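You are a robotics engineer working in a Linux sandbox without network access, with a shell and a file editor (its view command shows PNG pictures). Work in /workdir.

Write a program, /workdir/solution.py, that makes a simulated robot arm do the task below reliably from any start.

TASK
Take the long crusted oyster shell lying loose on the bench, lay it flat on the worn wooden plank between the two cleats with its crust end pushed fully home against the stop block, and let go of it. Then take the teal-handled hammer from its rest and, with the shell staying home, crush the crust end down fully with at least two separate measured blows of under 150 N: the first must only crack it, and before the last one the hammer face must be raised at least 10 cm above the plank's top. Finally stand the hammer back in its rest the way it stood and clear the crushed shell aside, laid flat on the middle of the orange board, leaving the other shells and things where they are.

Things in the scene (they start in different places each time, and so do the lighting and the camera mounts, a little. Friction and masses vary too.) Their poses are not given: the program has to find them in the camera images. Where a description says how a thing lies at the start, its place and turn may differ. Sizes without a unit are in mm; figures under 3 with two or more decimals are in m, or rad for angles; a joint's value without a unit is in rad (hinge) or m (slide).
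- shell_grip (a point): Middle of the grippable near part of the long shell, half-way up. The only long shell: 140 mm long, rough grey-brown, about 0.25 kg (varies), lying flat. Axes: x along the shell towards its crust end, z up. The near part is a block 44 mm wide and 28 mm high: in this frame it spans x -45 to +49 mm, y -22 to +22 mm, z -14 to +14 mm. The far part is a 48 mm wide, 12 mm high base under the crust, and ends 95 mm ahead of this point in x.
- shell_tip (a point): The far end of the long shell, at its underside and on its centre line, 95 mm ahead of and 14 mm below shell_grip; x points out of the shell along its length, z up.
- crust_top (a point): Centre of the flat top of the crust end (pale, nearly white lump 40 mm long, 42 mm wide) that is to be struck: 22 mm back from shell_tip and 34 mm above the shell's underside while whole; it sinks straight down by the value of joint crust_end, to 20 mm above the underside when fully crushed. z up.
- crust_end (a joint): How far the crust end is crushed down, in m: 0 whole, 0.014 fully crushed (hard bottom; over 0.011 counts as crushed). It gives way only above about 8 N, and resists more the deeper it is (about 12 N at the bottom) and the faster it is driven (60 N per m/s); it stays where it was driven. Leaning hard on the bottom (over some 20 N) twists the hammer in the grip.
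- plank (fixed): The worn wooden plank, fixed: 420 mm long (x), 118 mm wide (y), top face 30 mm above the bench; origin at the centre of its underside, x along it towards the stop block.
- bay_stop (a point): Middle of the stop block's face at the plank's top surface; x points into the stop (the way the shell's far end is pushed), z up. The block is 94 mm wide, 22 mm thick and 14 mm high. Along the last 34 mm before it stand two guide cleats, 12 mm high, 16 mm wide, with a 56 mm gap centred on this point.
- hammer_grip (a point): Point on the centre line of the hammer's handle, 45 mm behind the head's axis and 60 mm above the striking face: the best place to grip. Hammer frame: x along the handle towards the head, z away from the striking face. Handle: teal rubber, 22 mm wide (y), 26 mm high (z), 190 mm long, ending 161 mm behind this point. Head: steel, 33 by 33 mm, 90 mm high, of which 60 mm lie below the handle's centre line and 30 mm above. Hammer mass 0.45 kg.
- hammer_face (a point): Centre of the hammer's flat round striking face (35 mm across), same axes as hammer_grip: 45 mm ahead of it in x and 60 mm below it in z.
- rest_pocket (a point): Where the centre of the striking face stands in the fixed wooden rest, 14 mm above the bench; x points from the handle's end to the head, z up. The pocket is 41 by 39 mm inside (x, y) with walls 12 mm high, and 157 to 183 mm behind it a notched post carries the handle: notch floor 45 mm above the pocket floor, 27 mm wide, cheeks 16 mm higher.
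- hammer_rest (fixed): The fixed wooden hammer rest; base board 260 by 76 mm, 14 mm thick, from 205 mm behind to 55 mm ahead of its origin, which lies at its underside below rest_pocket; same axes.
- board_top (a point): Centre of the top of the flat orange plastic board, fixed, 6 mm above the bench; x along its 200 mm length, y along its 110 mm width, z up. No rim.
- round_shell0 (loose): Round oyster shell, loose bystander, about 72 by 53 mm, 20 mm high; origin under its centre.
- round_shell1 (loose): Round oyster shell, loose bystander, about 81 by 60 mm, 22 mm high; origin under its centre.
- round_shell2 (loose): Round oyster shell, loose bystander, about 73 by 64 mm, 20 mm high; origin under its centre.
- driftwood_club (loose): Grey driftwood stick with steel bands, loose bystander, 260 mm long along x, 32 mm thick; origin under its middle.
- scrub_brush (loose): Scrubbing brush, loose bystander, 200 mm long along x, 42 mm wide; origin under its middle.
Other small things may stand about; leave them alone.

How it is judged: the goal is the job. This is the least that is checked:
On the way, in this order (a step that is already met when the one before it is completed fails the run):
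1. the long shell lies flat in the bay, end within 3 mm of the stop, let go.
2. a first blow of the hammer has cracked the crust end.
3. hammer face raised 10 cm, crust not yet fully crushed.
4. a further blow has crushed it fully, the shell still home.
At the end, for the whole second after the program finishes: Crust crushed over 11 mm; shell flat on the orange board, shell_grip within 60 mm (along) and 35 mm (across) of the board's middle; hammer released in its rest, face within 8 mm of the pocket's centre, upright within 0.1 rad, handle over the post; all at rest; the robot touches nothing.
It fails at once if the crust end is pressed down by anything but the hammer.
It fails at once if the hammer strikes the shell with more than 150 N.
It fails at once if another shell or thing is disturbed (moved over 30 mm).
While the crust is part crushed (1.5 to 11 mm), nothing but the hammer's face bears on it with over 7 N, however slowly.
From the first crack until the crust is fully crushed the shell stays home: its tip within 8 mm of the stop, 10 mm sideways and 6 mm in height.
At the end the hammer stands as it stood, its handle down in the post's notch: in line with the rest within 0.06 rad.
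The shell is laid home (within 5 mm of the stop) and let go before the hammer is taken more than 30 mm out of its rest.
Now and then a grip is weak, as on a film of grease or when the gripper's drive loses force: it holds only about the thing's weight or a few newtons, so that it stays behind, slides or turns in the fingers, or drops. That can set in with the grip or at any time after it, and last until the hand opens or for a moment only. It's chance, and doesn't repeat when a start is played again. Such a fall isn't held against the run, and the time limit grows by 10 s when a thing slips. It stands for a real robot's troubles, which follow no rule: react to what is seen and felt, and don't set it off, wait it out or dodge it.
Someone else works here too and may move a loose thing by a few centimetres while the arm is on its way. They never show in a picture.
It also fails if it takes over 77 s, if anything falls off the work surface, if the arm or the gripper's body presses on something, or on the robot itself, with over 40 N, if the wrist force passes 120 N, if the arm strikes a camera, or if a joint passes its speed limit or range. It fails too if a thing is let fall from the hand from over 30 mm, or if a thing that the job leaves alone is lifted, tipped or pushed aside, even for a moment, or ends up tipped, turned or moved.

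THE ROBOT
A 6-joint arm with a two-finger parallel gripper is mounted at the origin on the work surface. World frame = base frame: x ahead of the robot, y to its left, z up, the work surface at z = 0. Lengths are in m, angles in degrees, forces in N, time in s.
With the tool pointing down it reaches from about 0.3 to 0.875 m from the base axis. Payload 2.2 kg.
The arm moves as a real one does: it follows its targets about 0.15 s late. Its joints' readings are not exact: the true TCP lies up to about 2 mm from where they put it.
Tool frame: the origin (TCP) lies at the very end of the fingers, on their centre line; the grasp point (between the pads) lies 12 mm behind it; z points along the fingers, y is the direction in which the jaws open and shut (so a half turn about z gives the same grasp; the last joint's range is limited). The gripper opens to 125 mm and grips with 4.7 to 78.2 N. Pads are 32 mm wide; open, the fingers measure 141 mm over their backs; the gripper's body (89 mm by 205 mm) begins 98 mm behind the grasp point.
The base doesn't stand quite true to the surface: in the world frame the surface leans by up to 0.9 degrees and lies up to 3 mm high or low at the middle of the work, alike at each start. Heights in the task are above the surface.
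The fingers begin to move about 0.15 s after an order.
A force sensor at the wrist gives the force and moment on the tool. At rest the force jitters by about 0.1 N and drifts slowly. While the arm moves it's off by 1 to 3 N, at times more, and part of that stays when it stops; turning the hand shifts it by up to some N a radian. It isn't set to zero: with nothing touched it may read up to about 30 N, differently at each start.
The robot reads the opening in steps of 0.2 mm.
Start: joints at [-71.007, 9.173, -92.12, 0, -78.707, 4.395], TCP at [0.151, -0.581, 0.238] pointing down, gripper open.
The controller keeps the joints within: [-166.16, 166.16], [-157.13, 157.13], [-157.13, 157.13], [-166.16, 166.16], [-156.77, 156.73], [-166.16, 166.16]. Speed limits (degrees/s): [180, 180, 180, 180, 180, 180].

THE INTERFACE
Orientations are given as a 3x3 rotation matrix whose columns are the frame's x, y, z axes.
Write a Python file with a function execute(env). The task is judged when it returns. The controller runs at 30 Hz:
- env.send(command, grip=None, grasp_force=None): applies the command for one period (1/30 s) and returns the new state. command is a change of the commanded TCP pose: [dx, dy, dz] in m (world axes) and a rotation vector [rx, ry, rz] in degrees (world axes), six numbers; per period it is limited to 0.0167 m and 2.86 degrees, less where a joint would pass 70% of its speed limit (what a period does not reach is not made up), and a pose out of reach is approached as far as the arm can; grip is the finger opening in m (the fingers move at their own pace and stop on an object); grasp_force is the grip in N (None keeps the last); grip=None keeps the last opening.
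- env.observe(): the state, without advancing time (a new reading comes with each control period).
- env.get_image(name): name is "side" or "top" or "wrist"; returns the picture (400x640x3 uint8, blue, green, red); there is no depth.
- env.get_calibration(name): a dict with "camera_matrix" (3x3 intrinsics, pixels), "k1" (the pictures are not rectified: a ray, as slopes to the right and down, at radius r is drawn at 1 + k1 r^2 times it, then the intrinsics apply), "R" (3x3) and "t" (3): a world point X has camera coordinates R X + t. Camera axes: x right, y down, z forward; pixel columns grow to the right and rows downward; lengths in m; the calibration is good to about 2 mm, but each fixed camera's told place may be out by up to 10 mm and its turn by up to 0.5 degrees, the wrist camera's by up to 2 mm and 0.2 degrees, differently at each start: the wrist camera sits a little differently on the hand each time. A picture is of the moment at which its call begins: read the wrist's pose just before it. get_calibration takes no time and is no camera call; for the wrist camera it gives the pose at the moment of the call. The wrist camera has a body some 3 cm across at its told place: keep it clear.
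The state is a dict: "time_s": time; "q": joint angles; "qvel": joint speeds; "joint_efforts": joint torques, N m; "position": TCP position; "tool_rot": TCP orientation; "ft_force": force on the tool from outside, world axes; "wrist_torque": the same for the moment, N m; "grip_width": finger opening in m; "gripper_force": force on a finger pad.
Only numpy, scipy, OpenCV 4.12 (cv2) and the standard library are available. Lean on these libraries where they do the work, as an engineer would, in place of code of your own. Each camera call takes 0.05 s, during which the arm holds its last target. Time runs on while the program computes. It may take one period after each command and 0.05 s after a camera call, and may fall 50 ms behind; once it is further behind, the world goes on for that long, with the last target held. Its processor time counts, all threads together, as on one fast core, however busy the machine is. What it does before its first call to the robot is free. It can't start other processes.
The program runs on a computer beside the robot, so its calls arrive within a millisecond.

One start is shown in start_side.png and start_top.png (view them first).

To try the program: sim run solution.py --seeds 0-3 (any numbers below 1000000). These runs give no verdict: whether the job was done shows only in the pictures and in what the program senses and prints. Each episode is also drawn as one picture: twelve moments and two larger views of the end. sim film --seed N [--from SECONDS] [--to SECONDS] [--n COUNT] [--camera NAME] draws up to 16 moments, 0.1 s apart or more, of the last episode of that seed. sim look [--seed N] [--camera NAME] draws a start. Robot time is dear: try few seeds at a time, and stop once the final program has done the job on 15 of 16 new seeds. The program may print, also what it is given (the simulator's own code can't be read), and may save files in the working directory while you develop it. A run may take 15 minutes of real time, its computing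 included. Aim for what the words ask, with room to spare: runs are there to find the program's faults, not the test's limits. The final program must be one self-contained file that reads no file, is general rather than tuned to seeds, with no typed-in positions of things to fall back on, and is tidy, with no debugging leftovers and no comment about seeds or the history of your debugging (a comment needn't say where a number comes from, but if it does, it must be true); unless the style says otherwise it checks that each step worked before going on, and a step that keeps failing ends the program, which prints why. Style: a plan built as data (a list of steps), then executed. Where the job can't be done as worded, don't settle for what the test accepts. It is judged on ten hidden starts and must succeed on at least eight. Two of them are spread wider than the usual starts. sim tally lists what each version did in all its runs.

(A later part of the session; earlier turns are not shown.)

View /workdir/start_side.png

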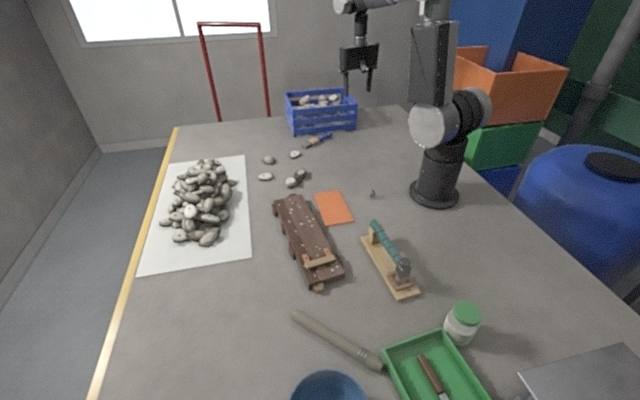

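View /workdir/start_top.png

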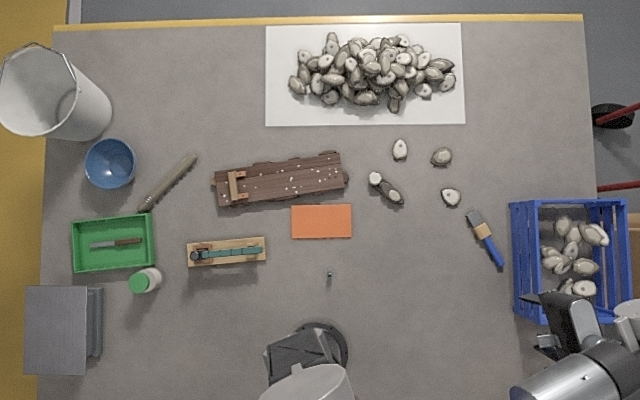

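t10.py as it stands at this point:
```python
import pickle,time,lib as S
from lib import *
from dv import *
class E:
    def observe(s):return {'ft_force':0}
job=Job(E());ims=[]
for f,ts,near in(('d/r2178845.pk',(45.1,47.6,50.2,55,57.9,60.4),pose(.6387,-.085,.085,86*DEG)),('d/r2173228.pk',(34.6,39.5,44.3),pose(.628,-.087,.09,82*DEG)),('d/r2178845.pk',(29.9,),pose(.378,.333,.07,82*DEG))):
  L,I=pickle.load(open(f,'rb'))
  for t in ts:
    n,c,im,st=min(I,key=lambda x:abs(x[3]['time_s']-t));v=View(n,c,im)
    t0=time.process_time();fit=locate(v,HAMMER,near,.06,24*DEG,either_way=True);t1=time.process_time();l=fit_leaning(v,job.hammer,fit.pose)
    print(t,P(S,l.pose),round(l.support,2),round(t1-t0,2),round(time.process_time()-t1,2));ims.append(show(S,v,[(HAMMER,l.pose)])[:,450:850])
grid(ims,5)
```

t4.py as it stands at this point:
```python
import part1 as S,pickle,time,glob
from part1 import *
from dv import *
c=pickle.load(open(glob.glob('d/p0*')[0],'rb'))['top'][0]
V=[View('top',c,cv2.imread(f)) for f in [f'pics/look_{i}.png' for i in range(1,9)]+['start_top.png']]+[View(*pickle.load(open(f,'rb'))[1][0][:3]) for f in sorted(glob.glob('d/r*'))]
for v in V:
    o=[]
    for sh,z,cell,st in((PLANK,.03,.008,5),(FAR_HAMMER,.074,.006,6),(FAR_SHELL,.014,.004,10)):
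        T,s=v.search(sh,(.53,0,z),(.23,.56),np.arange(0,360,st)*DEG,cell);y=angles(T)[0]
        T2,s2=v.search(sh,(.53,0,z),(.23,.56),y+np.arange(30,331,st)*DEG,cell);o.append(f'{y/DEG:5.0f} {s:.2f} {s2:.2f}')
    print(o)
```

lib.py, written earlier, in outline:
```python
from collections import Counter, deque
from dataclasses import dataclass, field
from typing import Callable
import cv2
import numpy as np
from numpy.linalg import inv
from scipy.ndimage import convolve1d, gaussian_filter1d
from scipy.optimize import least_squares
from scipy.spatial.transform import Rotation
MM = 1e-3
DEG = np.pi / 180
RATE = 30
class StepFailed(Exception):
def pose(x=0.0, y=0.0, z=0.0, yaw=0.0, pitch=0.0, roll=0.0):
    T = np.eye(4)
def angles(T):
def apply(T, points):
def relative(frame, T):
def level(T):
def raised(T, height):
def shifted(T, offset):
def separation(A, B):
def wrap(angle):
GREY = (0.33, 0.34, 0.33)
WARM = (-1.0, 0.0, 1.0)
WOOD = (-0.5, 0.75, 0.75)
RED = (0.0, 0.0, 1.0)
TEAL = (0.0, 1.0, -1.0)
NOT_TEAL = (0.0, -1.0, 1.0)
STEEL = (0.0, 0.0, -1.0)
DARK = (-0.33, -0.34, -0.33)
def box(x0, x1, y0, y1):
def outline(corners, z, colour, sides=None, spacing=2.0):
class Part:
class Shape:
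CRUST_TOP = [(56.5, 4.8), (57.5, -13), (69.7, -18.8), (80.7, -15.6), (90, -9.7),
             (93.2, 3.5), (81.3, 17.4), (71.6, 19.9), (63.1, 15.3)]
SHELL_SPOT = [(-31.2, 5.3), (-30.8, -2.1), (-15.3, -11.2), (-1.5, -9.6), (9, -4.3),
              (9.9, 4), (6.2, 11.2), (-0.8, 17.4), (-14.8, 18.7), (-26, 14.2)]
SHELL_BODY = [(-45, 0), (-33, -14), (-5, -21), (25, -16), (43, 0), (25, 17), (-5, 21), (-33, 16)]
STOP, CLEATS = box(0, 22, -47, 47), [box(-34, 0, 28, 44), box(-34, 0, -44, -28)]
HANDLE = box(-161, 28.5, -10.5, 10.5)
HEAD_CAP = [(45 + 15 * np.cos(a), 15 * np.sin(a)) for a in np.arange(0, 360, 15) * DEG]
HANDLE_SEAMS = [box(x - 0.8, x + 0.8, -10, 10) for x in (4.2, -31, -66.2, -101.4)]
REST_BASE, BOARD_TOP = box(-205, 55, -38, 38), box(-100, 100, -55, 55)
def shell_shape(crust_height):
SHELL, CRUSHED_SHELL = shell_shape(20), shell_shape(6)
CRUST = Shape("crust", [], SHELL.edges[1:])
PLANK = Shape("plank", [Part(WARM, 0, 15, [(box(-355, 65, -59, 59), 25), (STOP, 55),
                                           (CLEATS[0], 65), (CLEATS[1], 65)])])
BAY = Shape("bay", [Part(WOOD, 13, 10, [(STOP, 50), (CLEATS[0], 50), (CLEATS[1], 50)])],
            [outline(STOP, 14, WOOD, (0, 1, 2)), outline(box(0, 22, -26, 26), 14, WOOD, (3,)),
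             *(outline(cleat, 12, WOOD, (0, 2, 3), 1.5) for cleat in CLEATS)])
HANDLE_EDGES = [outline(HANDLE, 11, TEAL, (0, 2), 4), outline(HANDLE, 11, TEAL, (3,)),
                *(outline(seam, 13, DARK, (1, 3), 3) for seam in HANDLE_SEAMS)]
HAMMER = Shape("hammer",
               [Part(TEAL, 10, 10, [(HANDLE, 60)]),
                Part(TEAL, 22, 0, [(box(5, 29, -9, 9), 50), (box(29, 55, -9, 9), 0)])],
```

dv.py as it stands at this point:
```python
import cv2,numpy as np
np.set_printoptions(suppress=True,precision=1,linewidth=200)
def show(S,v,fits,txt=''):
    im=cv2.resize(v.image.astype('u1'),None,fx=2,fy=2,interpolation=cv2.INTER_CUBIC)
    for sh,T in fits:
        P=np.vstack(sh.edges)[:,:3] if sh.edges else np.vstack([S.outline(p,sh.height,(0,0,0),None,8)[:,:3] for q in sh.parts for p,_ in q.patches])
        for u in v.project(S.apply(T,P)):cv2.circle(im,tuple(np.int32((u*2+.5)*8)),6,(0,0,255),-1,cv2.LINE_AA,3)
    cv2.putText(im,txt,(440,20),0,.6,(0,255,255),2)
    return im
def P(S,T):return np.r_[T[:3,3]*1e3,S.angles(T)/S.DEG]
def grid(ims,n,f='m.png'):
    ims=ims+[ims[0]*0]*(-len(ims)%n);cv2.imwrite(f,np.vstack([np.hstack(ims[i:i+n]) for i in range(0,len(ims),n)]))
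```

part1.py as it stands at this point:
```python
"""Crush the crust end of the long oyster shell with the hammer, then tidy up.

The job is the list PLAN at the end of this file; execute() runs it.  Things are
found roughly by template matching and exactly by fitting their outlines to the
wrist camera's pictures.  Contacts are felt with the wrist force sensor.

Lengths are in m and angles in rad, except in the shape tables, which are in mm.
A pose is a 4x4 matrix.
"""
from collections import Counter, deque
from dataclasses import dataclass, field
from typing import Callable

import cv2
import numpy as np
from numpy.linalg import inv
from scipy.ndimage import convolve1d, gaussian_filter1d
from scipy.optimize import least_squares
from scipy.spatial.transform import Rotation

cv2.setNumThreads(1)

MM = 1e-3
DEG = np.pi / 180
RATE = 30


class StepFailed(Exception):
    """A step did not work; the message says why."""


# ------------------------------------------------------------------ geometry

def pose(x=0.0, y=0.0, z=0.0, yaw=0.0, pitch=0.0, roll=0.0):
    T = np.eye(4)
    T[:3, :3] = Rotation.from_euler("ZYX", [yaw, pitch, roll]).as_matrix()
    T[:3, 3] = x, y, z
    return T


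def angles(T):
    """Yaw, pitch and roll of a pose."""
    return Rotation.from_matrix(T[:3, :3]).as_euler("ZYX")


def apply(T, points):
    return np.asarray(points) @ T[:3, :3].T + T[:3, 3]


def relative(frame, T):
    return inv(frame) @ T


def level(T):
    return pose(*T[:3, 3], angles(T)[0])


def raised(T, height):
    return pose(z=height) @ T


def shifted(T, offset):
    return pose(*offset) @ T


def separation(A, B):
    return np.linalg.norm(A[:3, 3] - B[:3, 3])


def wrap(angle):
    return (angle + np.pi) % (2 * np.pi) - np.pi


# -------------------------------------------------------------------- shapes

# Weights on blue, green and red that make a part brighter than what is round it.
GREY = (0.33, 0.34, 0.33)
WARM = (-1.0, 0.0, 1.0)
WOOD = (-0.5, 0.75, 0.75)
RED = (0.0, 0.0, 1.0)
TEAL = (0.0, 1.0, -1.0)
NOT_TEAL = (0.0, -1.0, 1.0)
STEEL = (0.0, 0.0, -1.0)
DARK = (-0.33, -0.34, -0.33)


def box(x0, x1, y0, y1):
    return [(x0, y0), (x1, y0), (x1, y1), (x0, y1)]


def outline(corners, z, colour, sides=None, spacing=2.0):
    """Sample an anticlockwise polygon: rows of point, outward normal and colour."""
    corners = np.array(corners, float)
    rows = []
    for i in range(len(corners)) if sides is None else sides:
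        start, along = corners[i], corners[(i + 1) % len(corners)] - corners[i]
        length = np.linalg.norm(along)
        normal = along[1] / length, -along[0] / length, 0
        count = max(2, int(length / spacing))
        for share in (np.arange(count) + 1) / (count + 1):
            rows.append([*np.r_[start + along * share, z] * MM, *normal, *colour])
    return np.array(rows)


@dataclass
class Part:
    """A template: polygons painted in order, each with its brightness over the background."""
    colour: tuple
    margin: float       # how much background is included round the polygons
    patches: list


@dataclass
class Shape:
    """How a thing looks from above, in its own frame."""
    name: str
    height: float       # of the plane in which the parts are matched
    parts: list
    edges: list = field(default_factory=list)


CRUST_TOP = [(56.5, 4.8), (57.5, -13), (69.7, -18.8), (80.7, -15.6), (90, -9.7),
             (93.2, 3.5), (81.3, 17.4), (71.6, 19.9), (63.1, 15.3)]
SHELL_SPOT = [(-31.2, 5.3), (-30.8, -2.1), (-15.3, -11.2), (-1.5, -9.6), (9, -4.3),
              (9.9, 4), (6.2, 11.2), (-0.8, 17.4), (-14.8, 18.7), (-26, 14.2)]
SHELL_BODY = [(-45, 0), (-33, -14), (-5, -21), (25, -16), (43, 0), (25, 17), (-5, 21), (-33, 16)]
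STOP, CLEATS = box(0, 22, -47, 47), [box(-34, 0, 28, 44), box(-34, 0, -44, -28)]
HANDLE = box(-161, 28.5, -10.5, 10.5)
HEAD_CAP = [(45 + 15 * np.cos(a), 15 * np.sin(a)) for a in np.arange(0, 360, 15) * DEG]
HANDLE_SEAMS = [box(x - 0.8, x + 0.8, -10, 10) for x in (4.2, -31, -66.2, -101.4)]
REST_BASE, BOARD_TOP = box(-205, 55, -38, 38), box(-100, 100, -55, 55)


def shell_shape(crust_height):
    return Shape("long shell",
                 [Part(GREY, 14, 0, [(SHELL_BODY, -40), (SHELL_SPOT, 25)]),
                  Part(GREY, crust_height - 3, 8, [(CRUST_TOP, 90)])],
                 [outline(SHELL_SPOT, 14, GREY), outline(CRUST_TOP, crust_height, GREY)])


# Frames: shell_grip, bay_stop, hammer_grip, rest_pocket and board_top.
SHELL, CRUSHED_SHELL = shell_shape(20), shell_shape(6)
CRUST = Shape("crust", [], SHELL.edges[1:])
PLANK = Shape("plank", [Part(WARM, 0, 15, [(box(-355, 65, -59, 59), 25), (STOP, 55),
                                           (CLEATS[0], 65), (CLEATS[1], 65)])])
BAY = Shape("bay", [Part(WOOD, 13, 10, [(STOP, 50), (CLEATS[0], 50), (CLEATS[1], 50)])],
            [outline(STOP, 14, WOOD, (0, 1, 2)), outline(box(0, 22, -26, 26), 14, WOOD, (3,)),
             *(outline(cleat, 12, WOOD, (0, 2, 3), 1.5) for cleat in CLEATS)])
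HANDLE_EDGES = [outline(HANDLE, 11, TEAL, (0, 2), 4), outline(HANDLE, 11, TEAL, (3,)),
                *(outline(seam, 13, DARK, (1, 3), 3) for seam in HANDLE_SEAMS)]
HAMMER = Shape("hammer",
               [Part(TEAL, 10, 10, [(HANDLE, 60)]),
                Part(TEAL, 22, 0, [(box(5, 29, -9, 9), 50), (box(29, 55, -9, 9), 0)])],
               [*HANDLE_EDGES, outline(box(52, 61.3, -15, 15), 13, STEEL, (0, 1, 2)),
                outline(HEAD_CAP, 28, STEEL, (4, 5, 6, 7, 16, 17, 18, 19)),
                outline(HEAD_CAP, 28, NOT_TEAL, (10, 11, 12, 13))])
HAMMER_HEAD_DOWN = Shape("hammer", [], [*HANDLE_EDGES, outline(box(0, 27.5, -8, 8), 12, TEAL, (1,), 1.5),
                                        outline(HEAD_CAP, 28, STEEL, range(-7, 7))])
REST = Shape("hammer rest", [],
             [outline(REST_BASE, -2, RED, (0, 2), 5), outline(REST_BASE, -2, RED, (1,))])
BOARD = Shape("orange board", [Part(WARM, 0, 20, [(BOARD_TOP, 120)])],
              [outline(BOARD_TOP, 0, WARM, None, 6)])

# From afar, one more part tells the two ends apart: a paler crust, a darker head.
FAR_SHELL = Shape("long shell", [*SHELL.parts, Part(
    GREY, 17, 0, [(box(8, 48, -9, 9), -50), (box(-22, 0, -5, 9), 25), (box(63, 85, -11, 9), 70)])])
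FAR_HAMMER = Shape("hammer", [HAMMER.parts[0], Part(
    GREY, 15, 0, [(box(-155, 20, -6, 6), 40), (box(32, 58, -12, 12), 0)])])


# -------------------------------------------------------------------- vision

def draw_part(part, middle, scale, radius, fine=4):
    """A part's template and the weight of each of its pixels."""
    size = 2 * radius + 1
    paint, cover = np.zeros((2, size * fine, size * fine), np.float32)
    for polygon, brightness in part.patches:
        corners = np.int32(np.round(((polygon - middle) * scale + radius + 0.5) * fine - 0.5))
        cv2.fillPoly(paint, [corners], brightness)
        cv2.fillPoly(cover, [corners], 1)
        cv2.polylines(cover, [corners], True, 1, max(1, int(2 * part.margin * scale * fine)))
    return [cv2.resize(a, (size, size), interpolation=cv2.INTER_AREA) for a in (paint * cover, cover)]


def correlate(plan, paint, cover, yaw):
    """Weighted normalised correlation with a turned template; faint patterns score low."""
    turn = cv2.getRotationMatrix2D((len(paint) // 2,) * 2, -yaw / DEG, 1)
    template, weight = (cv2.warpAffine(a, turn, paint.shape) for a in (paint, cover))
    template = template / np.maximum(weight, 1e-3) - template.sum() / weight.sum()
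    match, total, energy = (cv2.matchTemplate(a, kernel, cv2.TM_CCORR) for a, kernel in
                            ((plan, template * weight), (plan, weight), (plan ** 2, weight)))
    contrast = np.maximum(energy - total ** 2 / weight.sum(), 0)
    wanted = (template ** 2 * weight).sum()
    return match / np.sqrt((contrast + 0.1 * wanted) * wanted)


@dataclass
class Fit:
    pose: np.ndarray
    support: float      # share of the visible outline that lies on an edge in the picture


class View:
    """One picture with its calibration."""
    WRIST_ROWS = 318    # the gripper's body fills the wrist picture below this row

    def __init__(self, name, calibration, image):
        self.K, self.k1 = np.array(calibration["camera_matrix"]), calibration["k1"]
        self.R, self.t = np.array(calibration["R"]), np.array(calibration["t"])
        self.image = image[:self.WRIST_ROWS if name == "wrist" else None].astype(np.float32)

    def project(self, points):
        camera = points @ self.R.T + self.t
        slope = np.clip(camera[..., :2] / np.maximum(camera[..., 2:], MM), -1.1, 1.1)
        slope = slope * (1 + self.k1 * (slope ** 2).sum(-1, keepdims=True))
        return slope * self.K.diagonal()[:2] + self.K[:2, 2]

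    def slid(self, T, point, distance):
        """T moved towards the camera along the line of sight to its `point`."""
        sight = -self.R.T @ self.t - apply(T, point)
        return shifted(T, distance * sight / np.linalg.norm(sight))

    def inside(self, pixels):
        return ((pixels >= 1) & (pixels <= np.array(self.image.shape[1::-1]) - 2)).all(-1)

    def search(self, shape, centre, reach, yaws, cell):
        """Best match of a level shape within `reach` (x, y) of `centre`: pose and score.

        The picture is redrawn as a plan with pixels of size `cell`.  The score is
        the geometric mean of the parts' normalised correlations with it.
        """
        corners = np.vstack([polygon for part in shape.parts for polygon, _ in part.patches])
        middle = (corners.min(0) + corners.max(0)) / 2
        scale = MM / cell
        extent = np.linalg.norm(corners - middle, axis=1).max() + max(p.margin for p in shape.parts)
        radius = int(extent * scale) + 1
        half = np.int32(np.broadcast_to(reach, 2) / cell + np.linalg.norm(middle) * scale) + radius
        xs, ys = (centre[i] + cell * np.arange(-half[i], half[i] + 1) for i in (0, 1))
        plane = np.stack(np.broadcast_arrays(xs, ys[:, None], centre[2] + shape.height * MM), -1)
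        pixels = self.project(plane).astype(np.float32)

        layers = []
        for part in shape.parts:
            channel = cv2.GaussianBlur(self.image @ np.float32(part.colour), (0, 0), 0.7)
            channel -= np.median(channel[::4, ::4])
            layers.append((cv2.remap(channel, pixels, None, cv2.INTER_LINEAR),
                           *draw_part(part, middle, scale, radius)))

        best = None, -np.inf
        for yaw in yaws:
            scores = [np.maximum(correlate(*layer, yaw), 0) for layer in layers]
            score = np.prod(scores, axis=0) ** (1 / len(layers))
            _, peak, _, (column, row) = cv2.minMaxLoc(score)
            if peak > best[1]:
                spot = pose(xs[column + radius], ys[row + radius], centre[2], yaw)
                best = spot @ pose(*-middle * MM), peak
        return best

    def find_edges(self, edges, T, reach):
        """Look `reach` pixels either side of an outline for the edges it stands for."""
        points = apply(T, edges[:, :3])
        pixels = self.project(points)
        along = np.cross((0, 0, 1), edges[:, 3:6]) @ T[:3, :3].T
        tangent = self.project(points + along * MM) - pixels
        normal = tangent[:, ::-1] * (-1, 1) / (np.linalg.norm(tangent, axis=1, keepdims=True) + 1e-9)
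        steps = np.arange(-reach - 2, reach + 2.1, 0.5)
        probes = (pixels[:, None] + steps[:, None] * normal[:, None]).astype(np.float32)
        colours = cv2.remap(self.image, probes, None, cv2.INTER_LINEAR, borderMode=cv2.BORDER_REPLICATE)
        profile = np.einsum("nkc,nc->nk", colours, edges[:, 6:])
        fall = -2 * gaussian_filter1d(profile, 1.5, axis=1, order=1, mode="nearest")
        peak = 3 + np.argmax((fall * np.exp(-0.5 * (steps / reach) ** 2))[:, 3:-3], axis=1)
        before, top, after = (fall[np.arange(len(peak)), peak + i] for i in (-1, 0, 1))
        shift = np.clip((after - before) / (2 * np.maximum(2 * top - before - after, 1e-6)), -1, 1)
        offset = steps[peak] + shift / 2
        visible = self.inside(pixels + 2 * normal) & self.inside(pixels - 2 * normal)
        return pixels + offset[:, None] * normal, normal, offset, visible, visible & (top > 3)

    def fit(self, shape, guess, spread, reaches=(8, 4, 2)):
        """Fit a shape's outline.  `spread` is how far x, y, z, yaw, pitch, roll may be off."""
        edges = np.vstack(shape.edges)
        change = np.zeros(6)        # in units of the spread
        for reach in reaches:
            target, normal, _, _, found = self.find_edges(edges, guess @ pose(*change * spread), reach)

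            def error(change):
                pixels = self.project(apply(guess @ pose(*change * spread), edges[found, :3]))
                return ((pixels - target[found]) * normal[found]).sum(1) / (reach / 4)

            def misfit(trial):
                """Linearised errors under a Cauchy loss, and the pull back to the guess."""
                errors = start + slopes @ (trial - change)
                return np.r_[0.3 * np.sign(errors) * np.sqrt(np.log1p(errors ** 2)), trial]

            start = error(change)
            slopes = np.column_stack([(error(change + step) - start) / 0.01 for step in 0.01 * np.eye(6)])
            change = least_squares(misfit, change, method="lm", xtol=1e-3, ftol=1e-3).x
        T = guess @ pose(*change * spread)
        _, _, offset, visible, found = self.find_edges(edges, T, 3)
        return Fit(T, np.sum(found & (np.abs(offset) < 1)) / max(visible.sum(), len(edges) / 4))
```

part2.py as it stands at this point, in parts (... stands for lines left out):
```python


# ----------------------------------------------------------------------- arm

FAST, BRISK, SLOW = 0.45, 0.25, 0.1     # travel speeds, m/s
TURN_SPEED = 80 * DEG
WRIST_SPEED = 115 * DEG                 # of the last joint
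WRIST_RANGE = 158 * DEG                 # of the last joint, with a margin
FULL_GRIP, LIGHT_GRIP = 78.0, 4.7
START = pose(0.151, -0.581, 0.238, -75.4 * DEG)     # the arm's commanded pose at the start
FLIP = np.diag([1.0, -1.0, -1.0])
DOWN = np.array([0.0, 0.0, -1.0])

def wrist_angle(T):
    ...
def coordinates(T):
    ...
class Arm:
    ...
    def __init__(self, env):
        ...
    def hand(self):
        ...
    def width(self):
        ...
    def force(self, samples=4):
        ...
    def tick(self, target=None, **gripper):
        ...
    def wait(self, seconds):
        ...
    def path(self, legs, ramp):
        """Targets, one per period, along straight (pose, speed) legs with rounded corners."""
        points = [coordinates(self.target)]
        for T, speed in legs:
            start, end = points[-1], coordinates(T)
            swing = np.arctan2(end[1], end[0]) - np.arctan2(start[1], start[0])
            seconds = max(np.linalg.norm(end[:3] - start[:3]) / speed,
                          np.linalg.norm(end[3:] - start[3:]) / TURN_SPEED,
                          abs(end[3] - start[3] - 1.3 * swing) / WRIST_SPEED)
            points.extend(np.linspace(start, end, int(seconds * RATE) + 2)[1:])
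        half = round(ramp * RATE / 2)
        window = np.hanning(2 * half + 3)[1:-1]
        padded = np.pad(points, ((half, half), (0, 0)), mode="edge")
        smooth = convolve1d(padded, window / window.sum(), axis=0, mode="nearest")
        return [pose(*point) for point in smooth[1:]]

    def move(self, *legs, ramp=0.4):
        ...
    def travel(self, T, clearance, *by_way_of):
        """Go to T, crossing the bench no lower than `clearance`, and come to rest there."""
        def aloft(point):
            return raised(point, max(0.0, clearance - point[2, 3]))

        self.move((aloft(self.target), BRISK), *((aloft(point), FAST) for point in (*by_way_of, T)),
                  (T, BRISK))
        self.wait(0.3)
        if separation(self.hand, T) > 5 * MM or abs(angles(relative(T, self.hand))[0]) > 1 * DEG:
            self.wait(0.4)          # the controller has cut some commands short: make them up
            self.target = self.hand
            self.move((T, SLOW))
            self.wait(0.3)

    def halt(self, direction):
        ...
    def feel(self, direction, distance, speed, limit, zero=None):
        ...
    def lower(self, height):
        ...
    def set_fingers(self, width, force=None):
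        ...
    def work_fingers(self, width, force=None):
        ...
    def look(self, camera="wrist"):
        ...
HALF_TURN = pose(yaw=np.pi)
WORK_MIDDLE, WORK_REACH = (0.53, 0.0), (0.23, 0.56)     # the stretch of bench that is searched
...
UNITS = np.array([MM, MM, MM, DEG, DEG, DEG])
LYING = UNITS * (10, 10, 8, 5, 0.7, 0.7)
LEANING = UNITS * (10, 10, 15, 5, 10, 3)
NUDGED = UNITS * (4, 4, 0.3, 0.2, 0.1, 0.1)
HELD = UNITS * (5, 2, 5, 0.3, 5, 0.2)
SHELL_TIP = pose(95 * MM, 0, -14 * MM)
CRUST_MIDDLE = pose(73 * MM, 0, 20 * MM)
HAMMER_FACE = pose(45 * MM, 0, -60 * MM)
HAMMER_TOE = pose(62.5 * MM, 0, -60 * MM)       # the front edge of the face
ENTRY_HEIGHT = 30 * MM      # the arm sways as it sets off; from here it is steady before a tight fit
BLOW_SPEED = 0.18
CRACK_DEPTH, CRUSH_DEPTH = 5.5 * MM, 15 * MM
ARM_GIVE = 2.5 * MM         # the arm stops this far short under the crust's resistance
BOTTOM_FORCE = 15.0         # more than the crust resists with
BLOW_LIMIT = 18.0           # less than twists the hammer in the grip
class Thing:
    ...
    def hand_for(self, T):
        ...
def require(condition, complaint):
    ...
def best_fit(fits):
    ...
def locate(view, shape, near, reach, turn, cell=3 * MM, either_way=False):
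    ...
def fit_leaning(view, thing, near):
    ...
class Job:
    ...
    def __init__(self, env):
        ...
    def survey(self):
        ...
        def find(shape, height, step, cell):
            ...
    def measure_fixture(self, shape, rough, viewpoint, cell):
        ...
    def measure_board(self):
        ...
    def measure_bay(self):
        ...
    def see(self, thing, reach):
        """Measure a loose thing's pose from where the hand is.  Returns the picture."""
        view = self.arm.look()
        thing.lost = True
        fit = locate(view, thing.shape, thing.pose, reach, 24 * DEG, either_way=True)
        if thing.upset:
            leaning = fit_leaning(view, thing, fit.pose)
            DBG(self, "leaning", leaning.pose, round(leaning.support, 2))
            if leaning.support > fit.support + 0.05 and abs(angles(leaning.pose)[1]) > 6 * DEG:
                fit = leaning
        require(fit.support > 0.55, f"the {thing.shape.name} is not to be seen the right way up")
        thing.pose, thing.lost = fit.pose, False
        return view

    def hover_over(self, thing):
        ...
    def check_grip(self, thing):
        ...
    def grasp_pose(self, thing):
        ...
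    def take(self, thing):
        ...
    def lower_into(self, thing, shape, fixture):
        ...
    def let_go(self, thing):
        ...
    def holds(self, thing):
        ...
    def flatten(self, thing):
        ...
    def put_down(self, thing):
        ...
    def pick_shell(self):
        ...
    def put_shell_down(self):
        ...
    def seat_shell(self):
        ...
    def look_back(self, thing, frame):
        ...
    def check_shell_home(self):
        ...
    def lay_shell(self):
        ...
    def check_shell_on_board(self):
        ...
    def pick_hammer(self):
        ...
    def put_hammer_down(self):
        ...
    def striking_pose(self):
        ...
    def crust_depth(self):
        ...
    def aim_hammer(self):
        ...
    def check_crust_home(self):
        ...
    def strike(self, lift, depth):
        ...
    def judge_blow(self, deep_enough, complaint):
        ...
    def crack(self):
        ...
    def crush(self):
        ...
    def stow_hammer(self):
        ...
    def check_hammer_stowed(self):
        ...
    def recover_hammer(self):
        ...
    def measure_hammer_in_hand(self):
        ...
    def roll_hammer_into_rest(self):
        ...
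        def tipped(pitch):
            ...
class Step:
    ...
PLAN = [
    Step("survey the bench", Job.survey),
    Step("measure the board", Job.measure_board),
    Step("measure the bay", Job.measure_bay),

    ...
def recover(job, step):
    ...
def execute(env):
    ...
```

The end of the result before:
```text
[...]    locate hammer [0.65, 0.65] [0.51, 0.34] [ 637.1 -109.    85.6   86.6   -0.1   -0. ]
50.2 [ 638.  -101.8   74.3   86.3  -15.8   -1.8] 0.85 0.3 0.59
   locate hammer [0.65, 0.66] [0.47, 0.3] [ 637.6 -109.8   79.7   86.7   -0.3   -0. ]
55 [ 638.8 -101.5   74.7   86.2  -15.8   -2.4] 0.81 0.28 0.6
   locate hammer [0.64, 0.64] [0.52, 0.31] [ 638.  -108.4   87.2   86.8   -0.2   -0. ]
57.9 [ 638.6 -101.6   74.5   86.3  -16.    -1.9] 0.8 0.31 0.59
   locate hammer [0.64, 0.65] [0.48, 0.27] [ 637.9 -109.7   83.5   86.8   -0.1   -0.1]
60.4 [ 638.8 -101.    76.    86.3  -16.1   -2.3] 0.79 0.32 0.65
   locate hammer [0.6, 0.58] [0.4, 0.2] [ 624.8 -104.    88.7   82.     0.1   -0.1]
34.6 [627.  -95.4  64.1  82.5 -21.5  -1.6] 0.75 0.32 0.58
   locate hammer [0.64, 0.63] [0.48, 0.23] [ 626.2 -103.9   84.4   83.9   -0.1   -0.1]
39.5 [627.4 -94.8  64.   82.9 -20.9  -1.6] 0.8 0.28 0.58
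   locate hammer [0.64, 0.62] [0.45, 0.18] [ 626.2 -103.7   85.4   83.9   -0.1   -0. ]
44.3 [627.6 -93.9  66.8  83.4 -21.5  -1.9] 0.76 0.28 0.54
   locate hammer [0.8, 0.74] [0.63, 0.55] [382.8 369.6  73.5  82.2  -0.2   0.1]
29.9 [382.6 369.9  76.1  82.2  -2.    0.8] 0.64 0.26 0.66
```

```bash
cd /workdir; python3 - <<'E'
s=open('part1.py').read()
a="            channel -= np.median(channel[::4, ::4])\n"
s=s.replace(a,a+"            if part.colour == TEAL:     # wood, steel and bench all count alike as not teal\n                channel = np.maximum(channel, 10)  - 10\n".replace("10)  -","10) -"))
open('part1.py','w').write(s)
E
cat part1.py part2.py dbg.py > lib.py; python3 t10.py; python3 t4.py | cut -c 20-42 | tr '\n' ' '
cat > t11.py <<'E'
import pickle,glob,lib as S
from lib import *
from dv import P
for f in sorted(glob.glob('d/r*')):
    L,I=pickle.load(open(f,'rb'))
    for n,c,im,st in I:
        if n=='wrist' and abs(st['grip_width']-.05)<.002 and st['position'][2]>.14 and st['position'][1]>.2:
            T=pose(*st['position']);T[:3,:3]=st['tool_rot']@FLIP;T[2,3]=.072;print(f,round(st['time_s'],1),end='');locate(View(n,c,im),HAMMER,T,.06,24*DEG,either_way=True)
E
python3 t11.py
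```

```text
   locate hammer [0.62, 0.59] [0.52, 0.27] [ 637.2 -109.5   83.9   86.9   -0.1   -0. ]
45.1 [ 638.1 -100.9   76.2   86.3  -16.2   -1.8] 0.84 0.3 0.61
   locate hammer [0.61, 0.58] [0.44, 0.31] [ 637.3 -109.1   85.2   86.8   -0.1   -0. ]
47.6 [ 638.1 -101.9   73.7   86.4  -15.7   -1.9] 0.87 0.3 0.59
   locate hammer [0.62, 0.58] [0.51, 0.34] [ 637.1 -109.    85.6   86.6   -0.1   -0. ]
50.2 [ 638.  -101.8   74.3   86.3  -15.8   -1.8] 0.85 0.27 0.52
   locate hammer [0.62, 0.59] [0.47, 0.3] [ 637.6 -109.8   79.7   86.7   -0.3   -0. ]
55 [ 638.8 -101.5   74.7   86.2  -15.8   -2.4] 0.81 0.27 0.59
   locate hammer [0.6, 0.57] [0.52, 0.31] [ 638.  -108.4   87.2   86.8   -0.2   -0. ]
57.9 [ 638.6 -101.6   74.5   86.3  -16.    -1.9] 0.8 0.3 0.59
   locate hammer [0.61, 0.58] [0.48, 0.27] [ 637.9 -109.7   83.5   86.8   -0.1   -0.1]
60.4 [ 638.8 -101.    76.    86.3  -16.1   -2.3] 0.79 0.31 0.58
   locate hammer [0.54, 0.49] [0.4, 0.2] [ 624.8 -104.    88.7   82.     0.1   -0.1]
34.6 [627.  -95.4  64.1  82.5 -21.5  -1.6] 0.75 0.3 0.59
   locate hammer [0.59, 0.54] [0.48, 0.23] [ 626.2 -103.9   84.4   83.9   -0.1   -0.1]
39.5 [627.4 -94.8  64.   82.9 -20.9  -1.6] 0.8 0.28 0.57
   locate hammer [0.58, 0.53] [0.45, 0.18] [ 626.2 -103.7   85.4   83.9   -0.1   -0. ]
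44.3 [627.6 -93.9  66.8  83.4 -21.5  -1.9] 0.76 0.27 0.57
   locate hammer [0.67, 0.65] [0.78, 0.55] [377.8 333.5  69.5  82.4  -0.2  -0.1]
29.9 [378.1 334.4  73.   82.3  -3.1  -0.5] 0.82 0.27 0.59
 '   96 0.66 0.42', '    '   90 0.55 0.42', '    '   84 0.61 0.40', '    '   96 0.60 0.42', '    '   84 0.67 0.41', '    '   84 0.61 0.41', ' -  '  -84 0.62 0.58', ' -  '   96 0.64 0.53', '    '   96 0.64 0.51', '    '   90 0.59 0.39', '    '   84 0.58 0.46', '    '   84 0.67 0.39', '    '   84 0.66 0.39', '    '   84 0.58 0.46', '    '   96 0.66 0.42', '    '   84 0.60 0.39', ' -  '   84 0.60 0.39', ' - d/r2160552.pk 17.2   locate hammer [0.6, 0.59] [0.87, 0.61] [337.5 296.2  69.9  90.7  -0.1  -0.1]
d/r2160552.pk 40.9   locate hammer [0.58, 0.55] [0.9, 0.43] [337.7 294.2  69.8  90.5  -0.3  -0.1]
d/r2164401.pk 21.4   locate hammer [0.7, 0.66] [0.57, 0.45] [310.2 222.3  73.6 -95.   -0.1   0. ]
d/r2164694.pk 16.9   locate hammer [0.68, 0.66] [0.91, 0.62] [504.  310.6  71.6  82.6  -0.2  -0.1]
d/r2164694.pk 30.5   locate hammer [0.66, 0.62] [0.96, 0.42] [506.2 311.3  71.8  82.5  -0.1  -0.1]
d/r2164724.pk 17.4   locate hammer [0.71, 0.69] [0.82, 0.56] [454.6 255.5  69.6  85.4  -0.2  -0.1]
d/r2164724.pk 30.6   locate hammer [0.65, 0.61] [0.78, 0.39] [456.  255.2  70.8  85.8  -0.3  -0. ]
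d/r2166260.pk 3.2   locate hammer [0.63, 0.63] [0.85, 0.55] [321.  352.7  69.7  85.   -0.2  -0.1]
d/r2173228.pk 20.2   locate hammer [0.64, 0.63] [0.84, 0.37] [522.6 401.4  73.8  98.3  -0.1  -0.1]
d/r2178845.pk 29.9   locate hammer [0.68, 0.64] [0.78, 0.55] [377.8 333.5  69.6  82.4  -0.2  -0.1]
```

```bash
cd /workdir; python3 - <<'E'
s=open('part1.py').read()
def rep(a,b):
    global s
    assert s.count(a)==1,a
    s=s.replace(a,b)
rep("""            if part.colour == TEAL:     # wood, steel and bench all count alike as not teal
                channel = np.maximum(channel, 10) - 10
""","""            if part.floor is not None:
                channel = np.maximum(channel - part.floor, 0)
""")
rep("    patches: list\n","    patches: list\n    floor: float = None     # everything dimmer than this counts alike\n")
rep("(box(29, 55, -9, 9), 0)])","(box(29, 55, -9, 9), 0)], floor=10)")
open('part1.py','w').write(s)
s=open('part2.py').read()
rep('require(fit.support > 0.55, f"the {thing.shape.name} is not to be seen','require(fit.support > 0.6, f"the {thing.shape.name} is not to be seen')
open('part2.py','w').write(s)
E
cat part1.py part2.py dbg.py > lib.py; python3 t10.py | grep -v locate; python3 t11.py; sed -i 's/^DROP_AT=20/DROP_AT=33/' inj.py
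cat part1.py part2.py dbg.py inj.py rec.py > dev.py; sim run dev.py --seeds 6
```

```text
45.1 [ 638.1 -100.9   76.2   86.3  -16.2   -1.8] 0.84 0.33 0.65
47.6 [ 638.1 -101.9   73.7   86.4  -15.7   -1.9] 0.87 0.29 0.58
50.2 [ 638.  -101.8   74.3   86.3  -15.8   -1.8] 0.85 0.28 0.59
55 [ 638.8 -101.5   74.7   86.2  -15.8   -2.4] 0.81 0.29 0.61
57.9 [ 638.6 -101.6   74.5   86.3  -16.    -1.9] 0.8 0.28 0.56
60.4 [ 638.8 -101.    76.    86.3  -16.1   -2.3] 0.79 0.31 0.57
34.6 [627.  -95.4  64.1  82.5 -21.5  -1.6] 0.75 0.28 0.58
39.5 [627.4 -94.8  64.   82.9 -20.9  -1.6] 0.8 0.3 0.63
44.3 [627.6 -93.9  66.8  83.4 -21.5  -1.9] 0.76 0.31 0.59
29.9 [378.1 334.4  73.   82.3  -3.1  -0.5] 0.83 0.27 0.61
d/r2160552.pk 17.2   locate hammer [0.7, 0.7] [0.87, 0.61] [337.5 296.2  69.9  90.7  -0.1  -0.1]
d/r2160552.pk 40.9   locate hammer [0.69, 0.65] [0.9, 0.43] [337.7 294.2  69.8  90.5  -0.3  -0.1]
d/r2164401.pk 21.4   locate hammer [0.78, 0.76] [0.57, 0.45] [310.2 222.3  73.6 -95.   -0.1   0. ]
d/r2164694.pk 16.9   locate hammer [0.75, 0.71] [0.91, 0.62] [504.  310.6  71.6  82.6  -0.2  -0.1]
d/r2164694.pk 30.5   locate hammer [0.73, 0.68] [0.96, 0.42] [506.2 311.3  71.8  82.5  -0.1  -0.1]
d/r2164724.pk 17.4   locate hammer [0.76, 0.74] [0.82, 0.56] [454.6 255.5  69.6  85.4  -0.2  -0.1]
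d/r2164724.pk 30.6   locate hammer [0.72, 0.68] [0.78, 0.39] [456.  255.2  70.8  85.8  -0.3  -0. ]
d/r2166260.pk 3.2   locate hammer [0.73, 0.72] [0.85, 0.55] [321.  352.7  69.7  85.   -0.2  -0.1]
d/r2173228.pk 20.2   locate hammer [0.72, 0.69] [0.84, 0.37] [522.6 401.4  73.8  98.3  -0.1  -0.1]
d/r2178845.pk 29.9   locate hammer [0.75, 0.72] [0.78, 0.55] [377.8 333.5  69.6  82.4  -0.2  -0.1]
seed 6: stopped at 77.00 s: out of time (77.0 s, 0.62 s of it while the program computed)
  peaks (forces smoothed over 0.04 s; joint_speed as a share of its limit): {'wrist_N': 11.34, 'joint_speed': 0.7}
  printed:
      0.0 == survey the bench
      0.0 plank 0.73 [638.6 216.4  30.   85.    0.    0. ]
      0.0 orange board 0.88 [470.  10.   6.  88.   0.   0.]
      0.0 hammer 0.8 [410.  387.5  74.   90.    0.    0. ]
      0.0 long shell 0.86 [ 398.2 -270.8   14.  -120.     0.     0. ]
      0.0 == measure the board
       locate orange board [0.93] [1.0] [474.2  12.9   2.5  89.    0.   -0.1]
      3.1 == measure the bay
       locate bay [0.85] [0.99] [641.5 214.1  31.7  87.8  -0.1   0.1]
      4.5 == pick up the shell
       locate long shell [0.85, 0.68] [0.83, 0.4] [ 398.7 -267.    10.8 -118.2   -0.1    0. ]
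      9.0 near [ 0.5 -0.1  1.2  0.4 -0.1  0. ] 0.78
      10.3 held [-19.5   0.    7.2   0.    0.    0. ] [-19.7  -0.4   7.1   0.1  -0.   -0. ] 0.6
      11.0 weight [0.2 0.2 2.4]
      11.0 grip long shell [ 0.1 -0.3  0.5] 0.63 [-19.6  -0.4   6.7   0.2  -0.6  -0. ] 43.7 78
      11.0 == seat the shell
    12.6 s: 'seat the shell' failed: the load fell out of the fingers.
      13.1 == pick up the shell
       locate long shell [0.81, 0.71] [0.8, 0.31] [ 445.6 -202.    17.7  -53.4   -0.1    0. ]
       locate long shell [0.84, 0.71] [0.88, 0.33] [ 445.4 -201.9   13.7  -53.1   -0.2    0. ]
      15.8 leaning [ 445.8 -202.3   14.5  -53.1   -1.8    0.5] 0.9
      16.9 near [-0.1  0.  -0.9  0.1 -0.1  0. ] 0.83
      18.9 held [-20.2   0.    7.2   0.    0.    0. ] [-20.3   0.1   7.2   0.1   0.   -0. ] 0.64
      19.7 weight [0.2 0.  2.4]
      19.7 grip long shell [ 0.   0.4 -0.9] 0.68 [-20.5   0.1   7.2   0.2   0.6  -0. ] 43.9 77
      19.7 == seat the shell
      22.9 grip long shell [0.7 2.5 5.7] 0.64 [-18.   -0.5  11.5  -0.   -0.8   0. ] 43.9 77
      22.9 again [ 0.4 -0.1  0.   0.1 -0.  -0. ] 0.87
      24.6 landed 1.8 [-9.3  2.8  6.6]
      26.1 stop True [-0.7  0.5  3.3  0.1  0.3  0.1] [-8.  -5.5 -0.6]
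      26.5 == check that the shell is home
       locate long shell [0.87, 0.79] [0.8, 0.43] [637.3 118.4  48.6  86.8  -0.1   0. ]
      27.7 look back [-95.8   0.5  16.9  -1.   -0.1   0. ] [-0.8 -1.2  3.1 -1.  -0.1  0. ]
      27.7 == pick up the hammer
       locate hammer [0.74, 0.74] [0.92, 0.62] [417.6 395.2  72.   88.9  -0.    0. ]
      29.4 rest [419.1 440.4  13.8  89.   -0.1   0. ] 1.0 [-0.3  0.7 -1.8 -0.1  0.1  0. ]
      30.4 near [ 0.5  0.2 -0.7  0.1  0.1 -0.1] 0.97
      31.6 held [-6.4  0.  21.2  0.   0.   0. ] [-5.7 -0.4 21.2  0.   0.  -0. ] 0.73
      32.4 weight [-0.1  0.4  4.3]
      32.4 grip hammer [ 0.1 -0.7 -0.7] 0.73 [-5.8 -0.5 20.9  0.   0.5 -0. ] 21.5 78
      32.4 == aim the hammer
      35.0 grip hammer [0.  4.4 4.4] 0.18 [-3.3 -0.2 24.  -0.  -2.  -0. ] 22.1 5
    35.0 s: 'aim the hammer' failed: the hammer has slipped in the fingers.
      35.9 grip hammer [-0.5  2.1  2.6] 0.19 [-4.1  0.2 23.4  0.  -0.4 -0. ] 22.1 5
      37.6 swung [-0.4 -0.3 22.3 -0.1 59.3 -0.1] 0.63
      39.5 toe landed 5.9
      42.8 == pick up the hammer
       locate hammer [0.75, 0.73] [0.97, 0.63] [419.1 398.   72.8  88.5  -0.    0. ]
      44.7 leaning [419.  397.9  72.7  88.6   0.    0.3] 0.98
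      45.9 near [ 0.5  0.3 -0.2  0.2 -0.  -0.1] 0.93
      47.2 held [-9.   0.  20.8  0.   0.   0. ] [-9.2 -0.4 20.8 -0.  -0.  -0. ] 0.56
      47.9 weight [-0.1 -0.2  4.5]
      47.9 grip hammer [-0.1  3.   1.7] 0.69 [-8.4 -0.3 21.   0.  -2.1 -0. ] 21.5 78
      47.9 == aim the hammer
      49.9 grip hammer [-0.1  3.2  1.7] 0.64 [-8.3 -0.2 20.9  0.  -2.2  0. ] 21.5 78
    49.9 s: 'aim the hammer' failed: the hammer has slipped in the fingers.
      50.7 grip hammer [-0.1  3.   1.7] 0.65 [-8.4 -0.2 21.   0.  -2.  -0. ] 21.5 78
      50.7 == aim the hammer
      51.5 grip hammer [-0.1  2.8  1.7] 0.64 [-8.4 -0.2 21.1  0.  -1.9 -0. ] 21.5 78
      51.5 == check that the shell is still home
      51.6 crust [-0.5 -1.4  3.1 -1.  -0.1  0. ] 0.66
      51.6 == crack the crust
      52.5 grip hammer [-0.   2.9  1.8] 0.64 [-8.3 -0.3 21.2 -0.  -1.9 -0. ] 21.5 78
      53.4 load 9.8
      53.4 blow depth 5.2 True
      53.4 grip hammer [0.  3.2 1.8] 0.64 [-8.3 -0.3 21.   0.  -2.2 -0. ] 21.5 78
    53.4 s: 'crack the crust' failed: the hammer has slipped in the fingers.
      54.3 grip hammer [-0.   3.1  1.9] 0.64 [-8.3 -0.3 21.2  0.  -2.1 -0. ] 21.5 78
      56.0 swung [-8.3 -0.3 21.2 -0.  -2.2 -0. ] 0.75
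      58.3 toe landed 1.9
      61.1 == pick up the hammer
       locate hammer [0.75, 0.71] [0.89, 0.63] [417.7 395.6  72.6  88.8   0.   -0. ]
      62.3 leaning [417.8 395.6  72.6  88.8  -0.   -0.9] 0.89
      63.5 near [ 0.5  0.2 -0.3  0.  -0.1 -0.1] 0.95
      64.7 held [-9.   0.  20.8  0.   0.   0. ] [-9.  -0.4 20.8 -0.  -0.  -0. ] 0.59
      65.5 weight [-0.1  0.2  4.6]
      65.5 grip hammer [-0.   2.7  1.8] 0.72 [-8.3 -0.3 21.3  0.  -1.9 -0. ] 21.5 78
      65.5 == aim the hammer
      67.4 grip hammer [-0.1  2.7  1.8] 0.67 [-8.3 -0.2 21.2  0.  -1.9 -0. ] 21.5 78
      67.4 == check that the shell is still home
      67.5 crust [-0.6 -3.3  3.1 -1.  -0.1  0. ] 0.66
      67.5 == crack the crust
      68.4 grip hammer [-0.1  3.3  2.3] 0.68 [-8.1 -0.2 21.5  0.  -2.2 -0. ] 21.5 78
    68.4 s: 'crack the crust' failed: the hammer has slipped in the fingers.
      69.2 grip hammer [-0.1  3.2  2.1] 0.62 [-8.1 -0.2 21.3  0.  -2.2 -0. ] 21.5 78
      70.9 swung [-8.2 -0.3 21.1 -0.  -2.3 -0. ] 0.75
      73.2 toe landed 1.8
      76.0 == pick up the hammer
seed 6 drawn, picture: /workdir/pics/film_11_6.png
1 run
```

```bash
cd /workdir; python3 - <<'E'
s=open('part2.py').read()
def rep(a,b):
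    global s
    assert s.count(a)==1,a
    s=s.replace(a,b)
rep("TURN_SPEED = 80 * DEG\n","TURN_SPEED, TILT_SPEED = 80 * DEG, 40 * DEG\n")
rep("np.linalg.norm(end[3:] - start[3:]) / TURN_SPEED,","np.linalg.norm((end[3:] - start[3:]) / (TURN_SPEED, TILT_SPEED)),")
rep("abs(angles(relative(T, self.hand))[0]) > 1 * DEG:","np.abs(angles(relative(T, self.hand))).max() > 0.7 * DEG:")
rep("            self.wait(0.4)          #","            DBG(None, 'resync', relative(T, self.hand))\n            self.wait(0.4)          #")
open('part2.py','w').write(s)
E
cat part1.py part2.py dbg.py rec.py > dev.py; sim run dev.py --seeds 10-15 > o1.txt; grep -E "^seed|peaks|fail|Giv|done|resync|Trace|saved|landed|look back|load|depth|stop " o1.txt | cut -c 1-220
```

```text
seed 10: ran (56.55 s, 0.53 s of it while the program computed)
  peaks (forces smoothed over 0.04 s; joint_speed as a share of its limit): {'wrist_N': 13.84, 'joint_speed': 0.32}
      14.2 landed 5.0 [ 5.  11.2 10.9]
      16.9 stop True [ 0.4 -0.9  3.3  0.1  0.3 -0.1] [ 4.7  2.6 18. ]
      18.5 look back [-95.7  -1.3  15.4   0.3  -0.1  -0. ] [-0.7 -0.8  1.5  0.3 -0.1 -0. ]
    24.5 s: 'aim the hammer' failed: the hammer has slipped in the fingers.
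      29.3 toe landed -1.5
      39.0 load 9.5
      39.0 blow depth 5.5 True
      41.1 load 18.6 13.0
      41.1 blow depth 13.0 True
      44.4 landed -0.1 [ 3.2 10.4 14.5]
      46.0 look back [-44.5  -0.3  59.1  -0.   -0.1  -0.1] [ 0.7 -0.4 -0.8 -0.  -0.1 -0.1]
      53.5 landed 2.2 [ 4.3 12.8 15.5]
      55.1 look back [-20.5  -0.8  17.    0.2  -0.1   0. ] [74.5 -0.5  3.1  0.2 -0.1  0. ]
    Job done after 55.1 s.
    saved d/r2186859.pk t 55.1667
seed 11: ran (44.28 s, 0.24 s of it while the program computed)
  peaks (forces smoothed over 0.04 s; joint_speed as a share of its limit): {'wrist_N': 12.53, 'joint_speed': 0.38}
      14.7 landed 3.2 [-5.6  7.4  0.9]
      16.1 stop True [0.4 1.3 4.8 0.1 0.3 0.1] [-5.1 -0.7 -6. ]
      17.7 look back [-96.4   0.9  14.4  -0.8  -0.1  -0. ] [-1.4 -0.4  0.5 -0.8 -0.1 -0. ]
      26.1 load 9.4
      26.1 blow depth 5.3 True
      28.2 load 13.1 14.0
      28.6 blow depth 14.1 True
      32.2 landed 0.0 [-7.4  5.7 -0.2]
      33.9 look back [-44.2   0.7  59.9   0.2  -0.3  -0. ] [ 1.1  0.9  0.2  0.2 -0.3 -0. ]
      41.3 landed 1.5 [-7.7  8.   6. ]
      42.9 look back [-20.1  -1.5  15.6   0.5  -0.    0. ] [74.9 -0.7  1.7  0.5 -0.   0. ]
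    Job done after 42.9 s.
    saved d/r2186430.pk t 42.975
seed 12: ran (44.89 s, 0.23 s of it while the program computed)
  peaks (forces smoothed over 0.04 s; joint_speed as a share of its limit): {'wrist_N': 12.27, 'joint_speed': 0.31}
      13.6 landed 5.4 [4.4 9.9 1.1]
      16.4 stop True [ 1.7 -0.6  5.6  0.1  0.3  0.1] [ 5.2  1.8 -4.3]
      18.1 look back [-96.1  -0.8  13.8   0.4  -0.1  -0. ] [-1.1 -0.2  0.1  0.4 -0.1 -0. ]
      26.6 load 9.0
      26.6 blow depth 5.6 True
      28.7 load 13.8 14.1
      29.0 blow depth 14.1 True
      32.7 landed 0.0 [2.7 7.3 5.2]
      34.4 look back [-46.1   0.   59.   -0.1  -0.2  -0.1] [-0.9 -0.1 -0.8 -0.1 -0.2 -0.1]
      41.9 landed 1.9 [ 3.7 10.3  3. ]
      43.5 look back [-19.8  -0.9  16.4  -0.   -0.    0. ] [75.2 -0.9  2.4 -0.  -0.   0. ]
    Job done after 43.5 s.
    saved d/r2186377.pk t 43.5917
seed 13: ran (43.73 s, 0.29 s of it while the program computed)
  peaks (forces smoothed over 0.04 s; joint_speed as a share of its limit): {'wrist_N': 12.47, 'joint_speed': 0.41}; upsets: ['long_shell was moved 32 mm at 6.0 s']
      14.0 landed -0.6 [ 2.8 14.5  7.5]
      15.6 stop True [-0.7  0.   0.5  0.1  0.4  0.2] [3.3 6.5 1.7]
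      17.3 look back [-96.   -0.4  14.1   0.3  -0.2  -0. ] [-0.9  0.   0.4  0.3 -0.2 -0. ]
      25.3 load 9.3
      25.3 blow depth 5.4 True
      27.5 load 13.4 13.8
      27.8 blow depth 13.9 True
      31.3 landed -0.0 [ 0.5 12.2 12. ]
      33.0 look back [-45.5   0.7  58.6   0.4  -0.3  -0.1] [-0.1  0.9 -1.1  0.4 -0.3 -0.1]
      40.7 landed 2.5 [ 1.3 16.8 14.8]
      42.3 look back [-19.9  -1.1  16.7   0.4  -0.    0. ] [75.1 -0.5  2.8  0.4 -0.   0. ]
    Job done after 42.3 s.
    saved d/r2186316.pk t 42.3583
seed 14: ran (42.18 s, 0.21 s of it while the program computed)
  peaks (forces smoothed over 0.04 s; joint_speed as a share of its limit): {'wrist_N': 13.21, 'joint_speed': 0.35}
      13.2 landed 1.2 [4.  5.2 3.5]
      14.8 stop True [-0.6 -1.   2.8  0.1  0.3  0.1] [ 6.4 -3.8 -3.2]
      16.4 look back [-96.   -1.   14.5   0.4  -0.1  -0. ] [-1.  -0.4  0.7  0.4 -0.1 -0. ]
      24.3 load 9.7
      24.3 blow depth 5.1 True
      26.5 load 13.8 13.1
      26.6 blow depth 13.1 True
      30.0 landed -0.0 [2.9 2.5 2.9]
      31.7 look back [-44.6   0.2  58.8   0.3  -0.2  -0.1] [ 0.5  0.3 -1.1  0.3 -0.2 -0.1]
      39.2 landed 2.7 [ 2.3  4.4 10.2]
      40.8 look back [-19.7  -1.2  17.3   0.1  -0.    0. ] [75.3 -1.   3.4  0.1 -0.   0. ]
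    Job done after 40.8 s.
    saved d/r2187630.pk t 40.875
seed 15: ran (42.62 s, 0.25 s of it while the program computed)
  peaks (forces smoothed over 0.04 s; joint_speed as a share of its limit): {'wrist_N': 11.63, 'joint_speed': 0.34}
      13.4 landed 2.3 [-5.4 -4.6  7. ]
      15.0 stop True [ 0.2 -0.9  3.7  0.1  0.4  0.1] [ -4.8 -13.3   1.2]
      16.7 look back [-96.2  -0.7  14.3   0.4  -0.1  -0. ] [-1.2 -0.   0.4  0.4 -0.1 -0. ]
      24.9 load 9.6
      24.9 blow depth 5.5 True
      26.9 load 22.5 13.3
      26.9 blow depth 13.3 True
      30.4 landed 0.0 [-6.5 -7.1  9.6]
      32.1 look back [-45.1  -0.4  59.1  -0.1  -0.2  -0.1] [ 0.2 -0.6 -0.7 -0.1 -0.2 -0.1]
      39.6 landed 1.9 [-6.9 -4.5 14.1]
      41.2 look back [-20.6  -1.   15.7   0.2   0.    0. ] [74.3 -0.6  1.7  0.2  0.   0. ]
    Job done after 41.2 s.
    saved d/r2187747.pk t 41.2583
seed 10 drawn, picture: /workdir/pics/film_17_10.png
seed 11 drawn, picture: /workdir/pics/film_17_11.png
seed 12 drawn, picture: /workdir/pics/film_17_12.png
seed 13 drawn, picture: /workdir/pics/film_17_13.png
seed 14 drawn, picture: /workdir/pics/film_17_14.png
seed 15 drawn, picture: /workdir/pics/film_17_15.png
```

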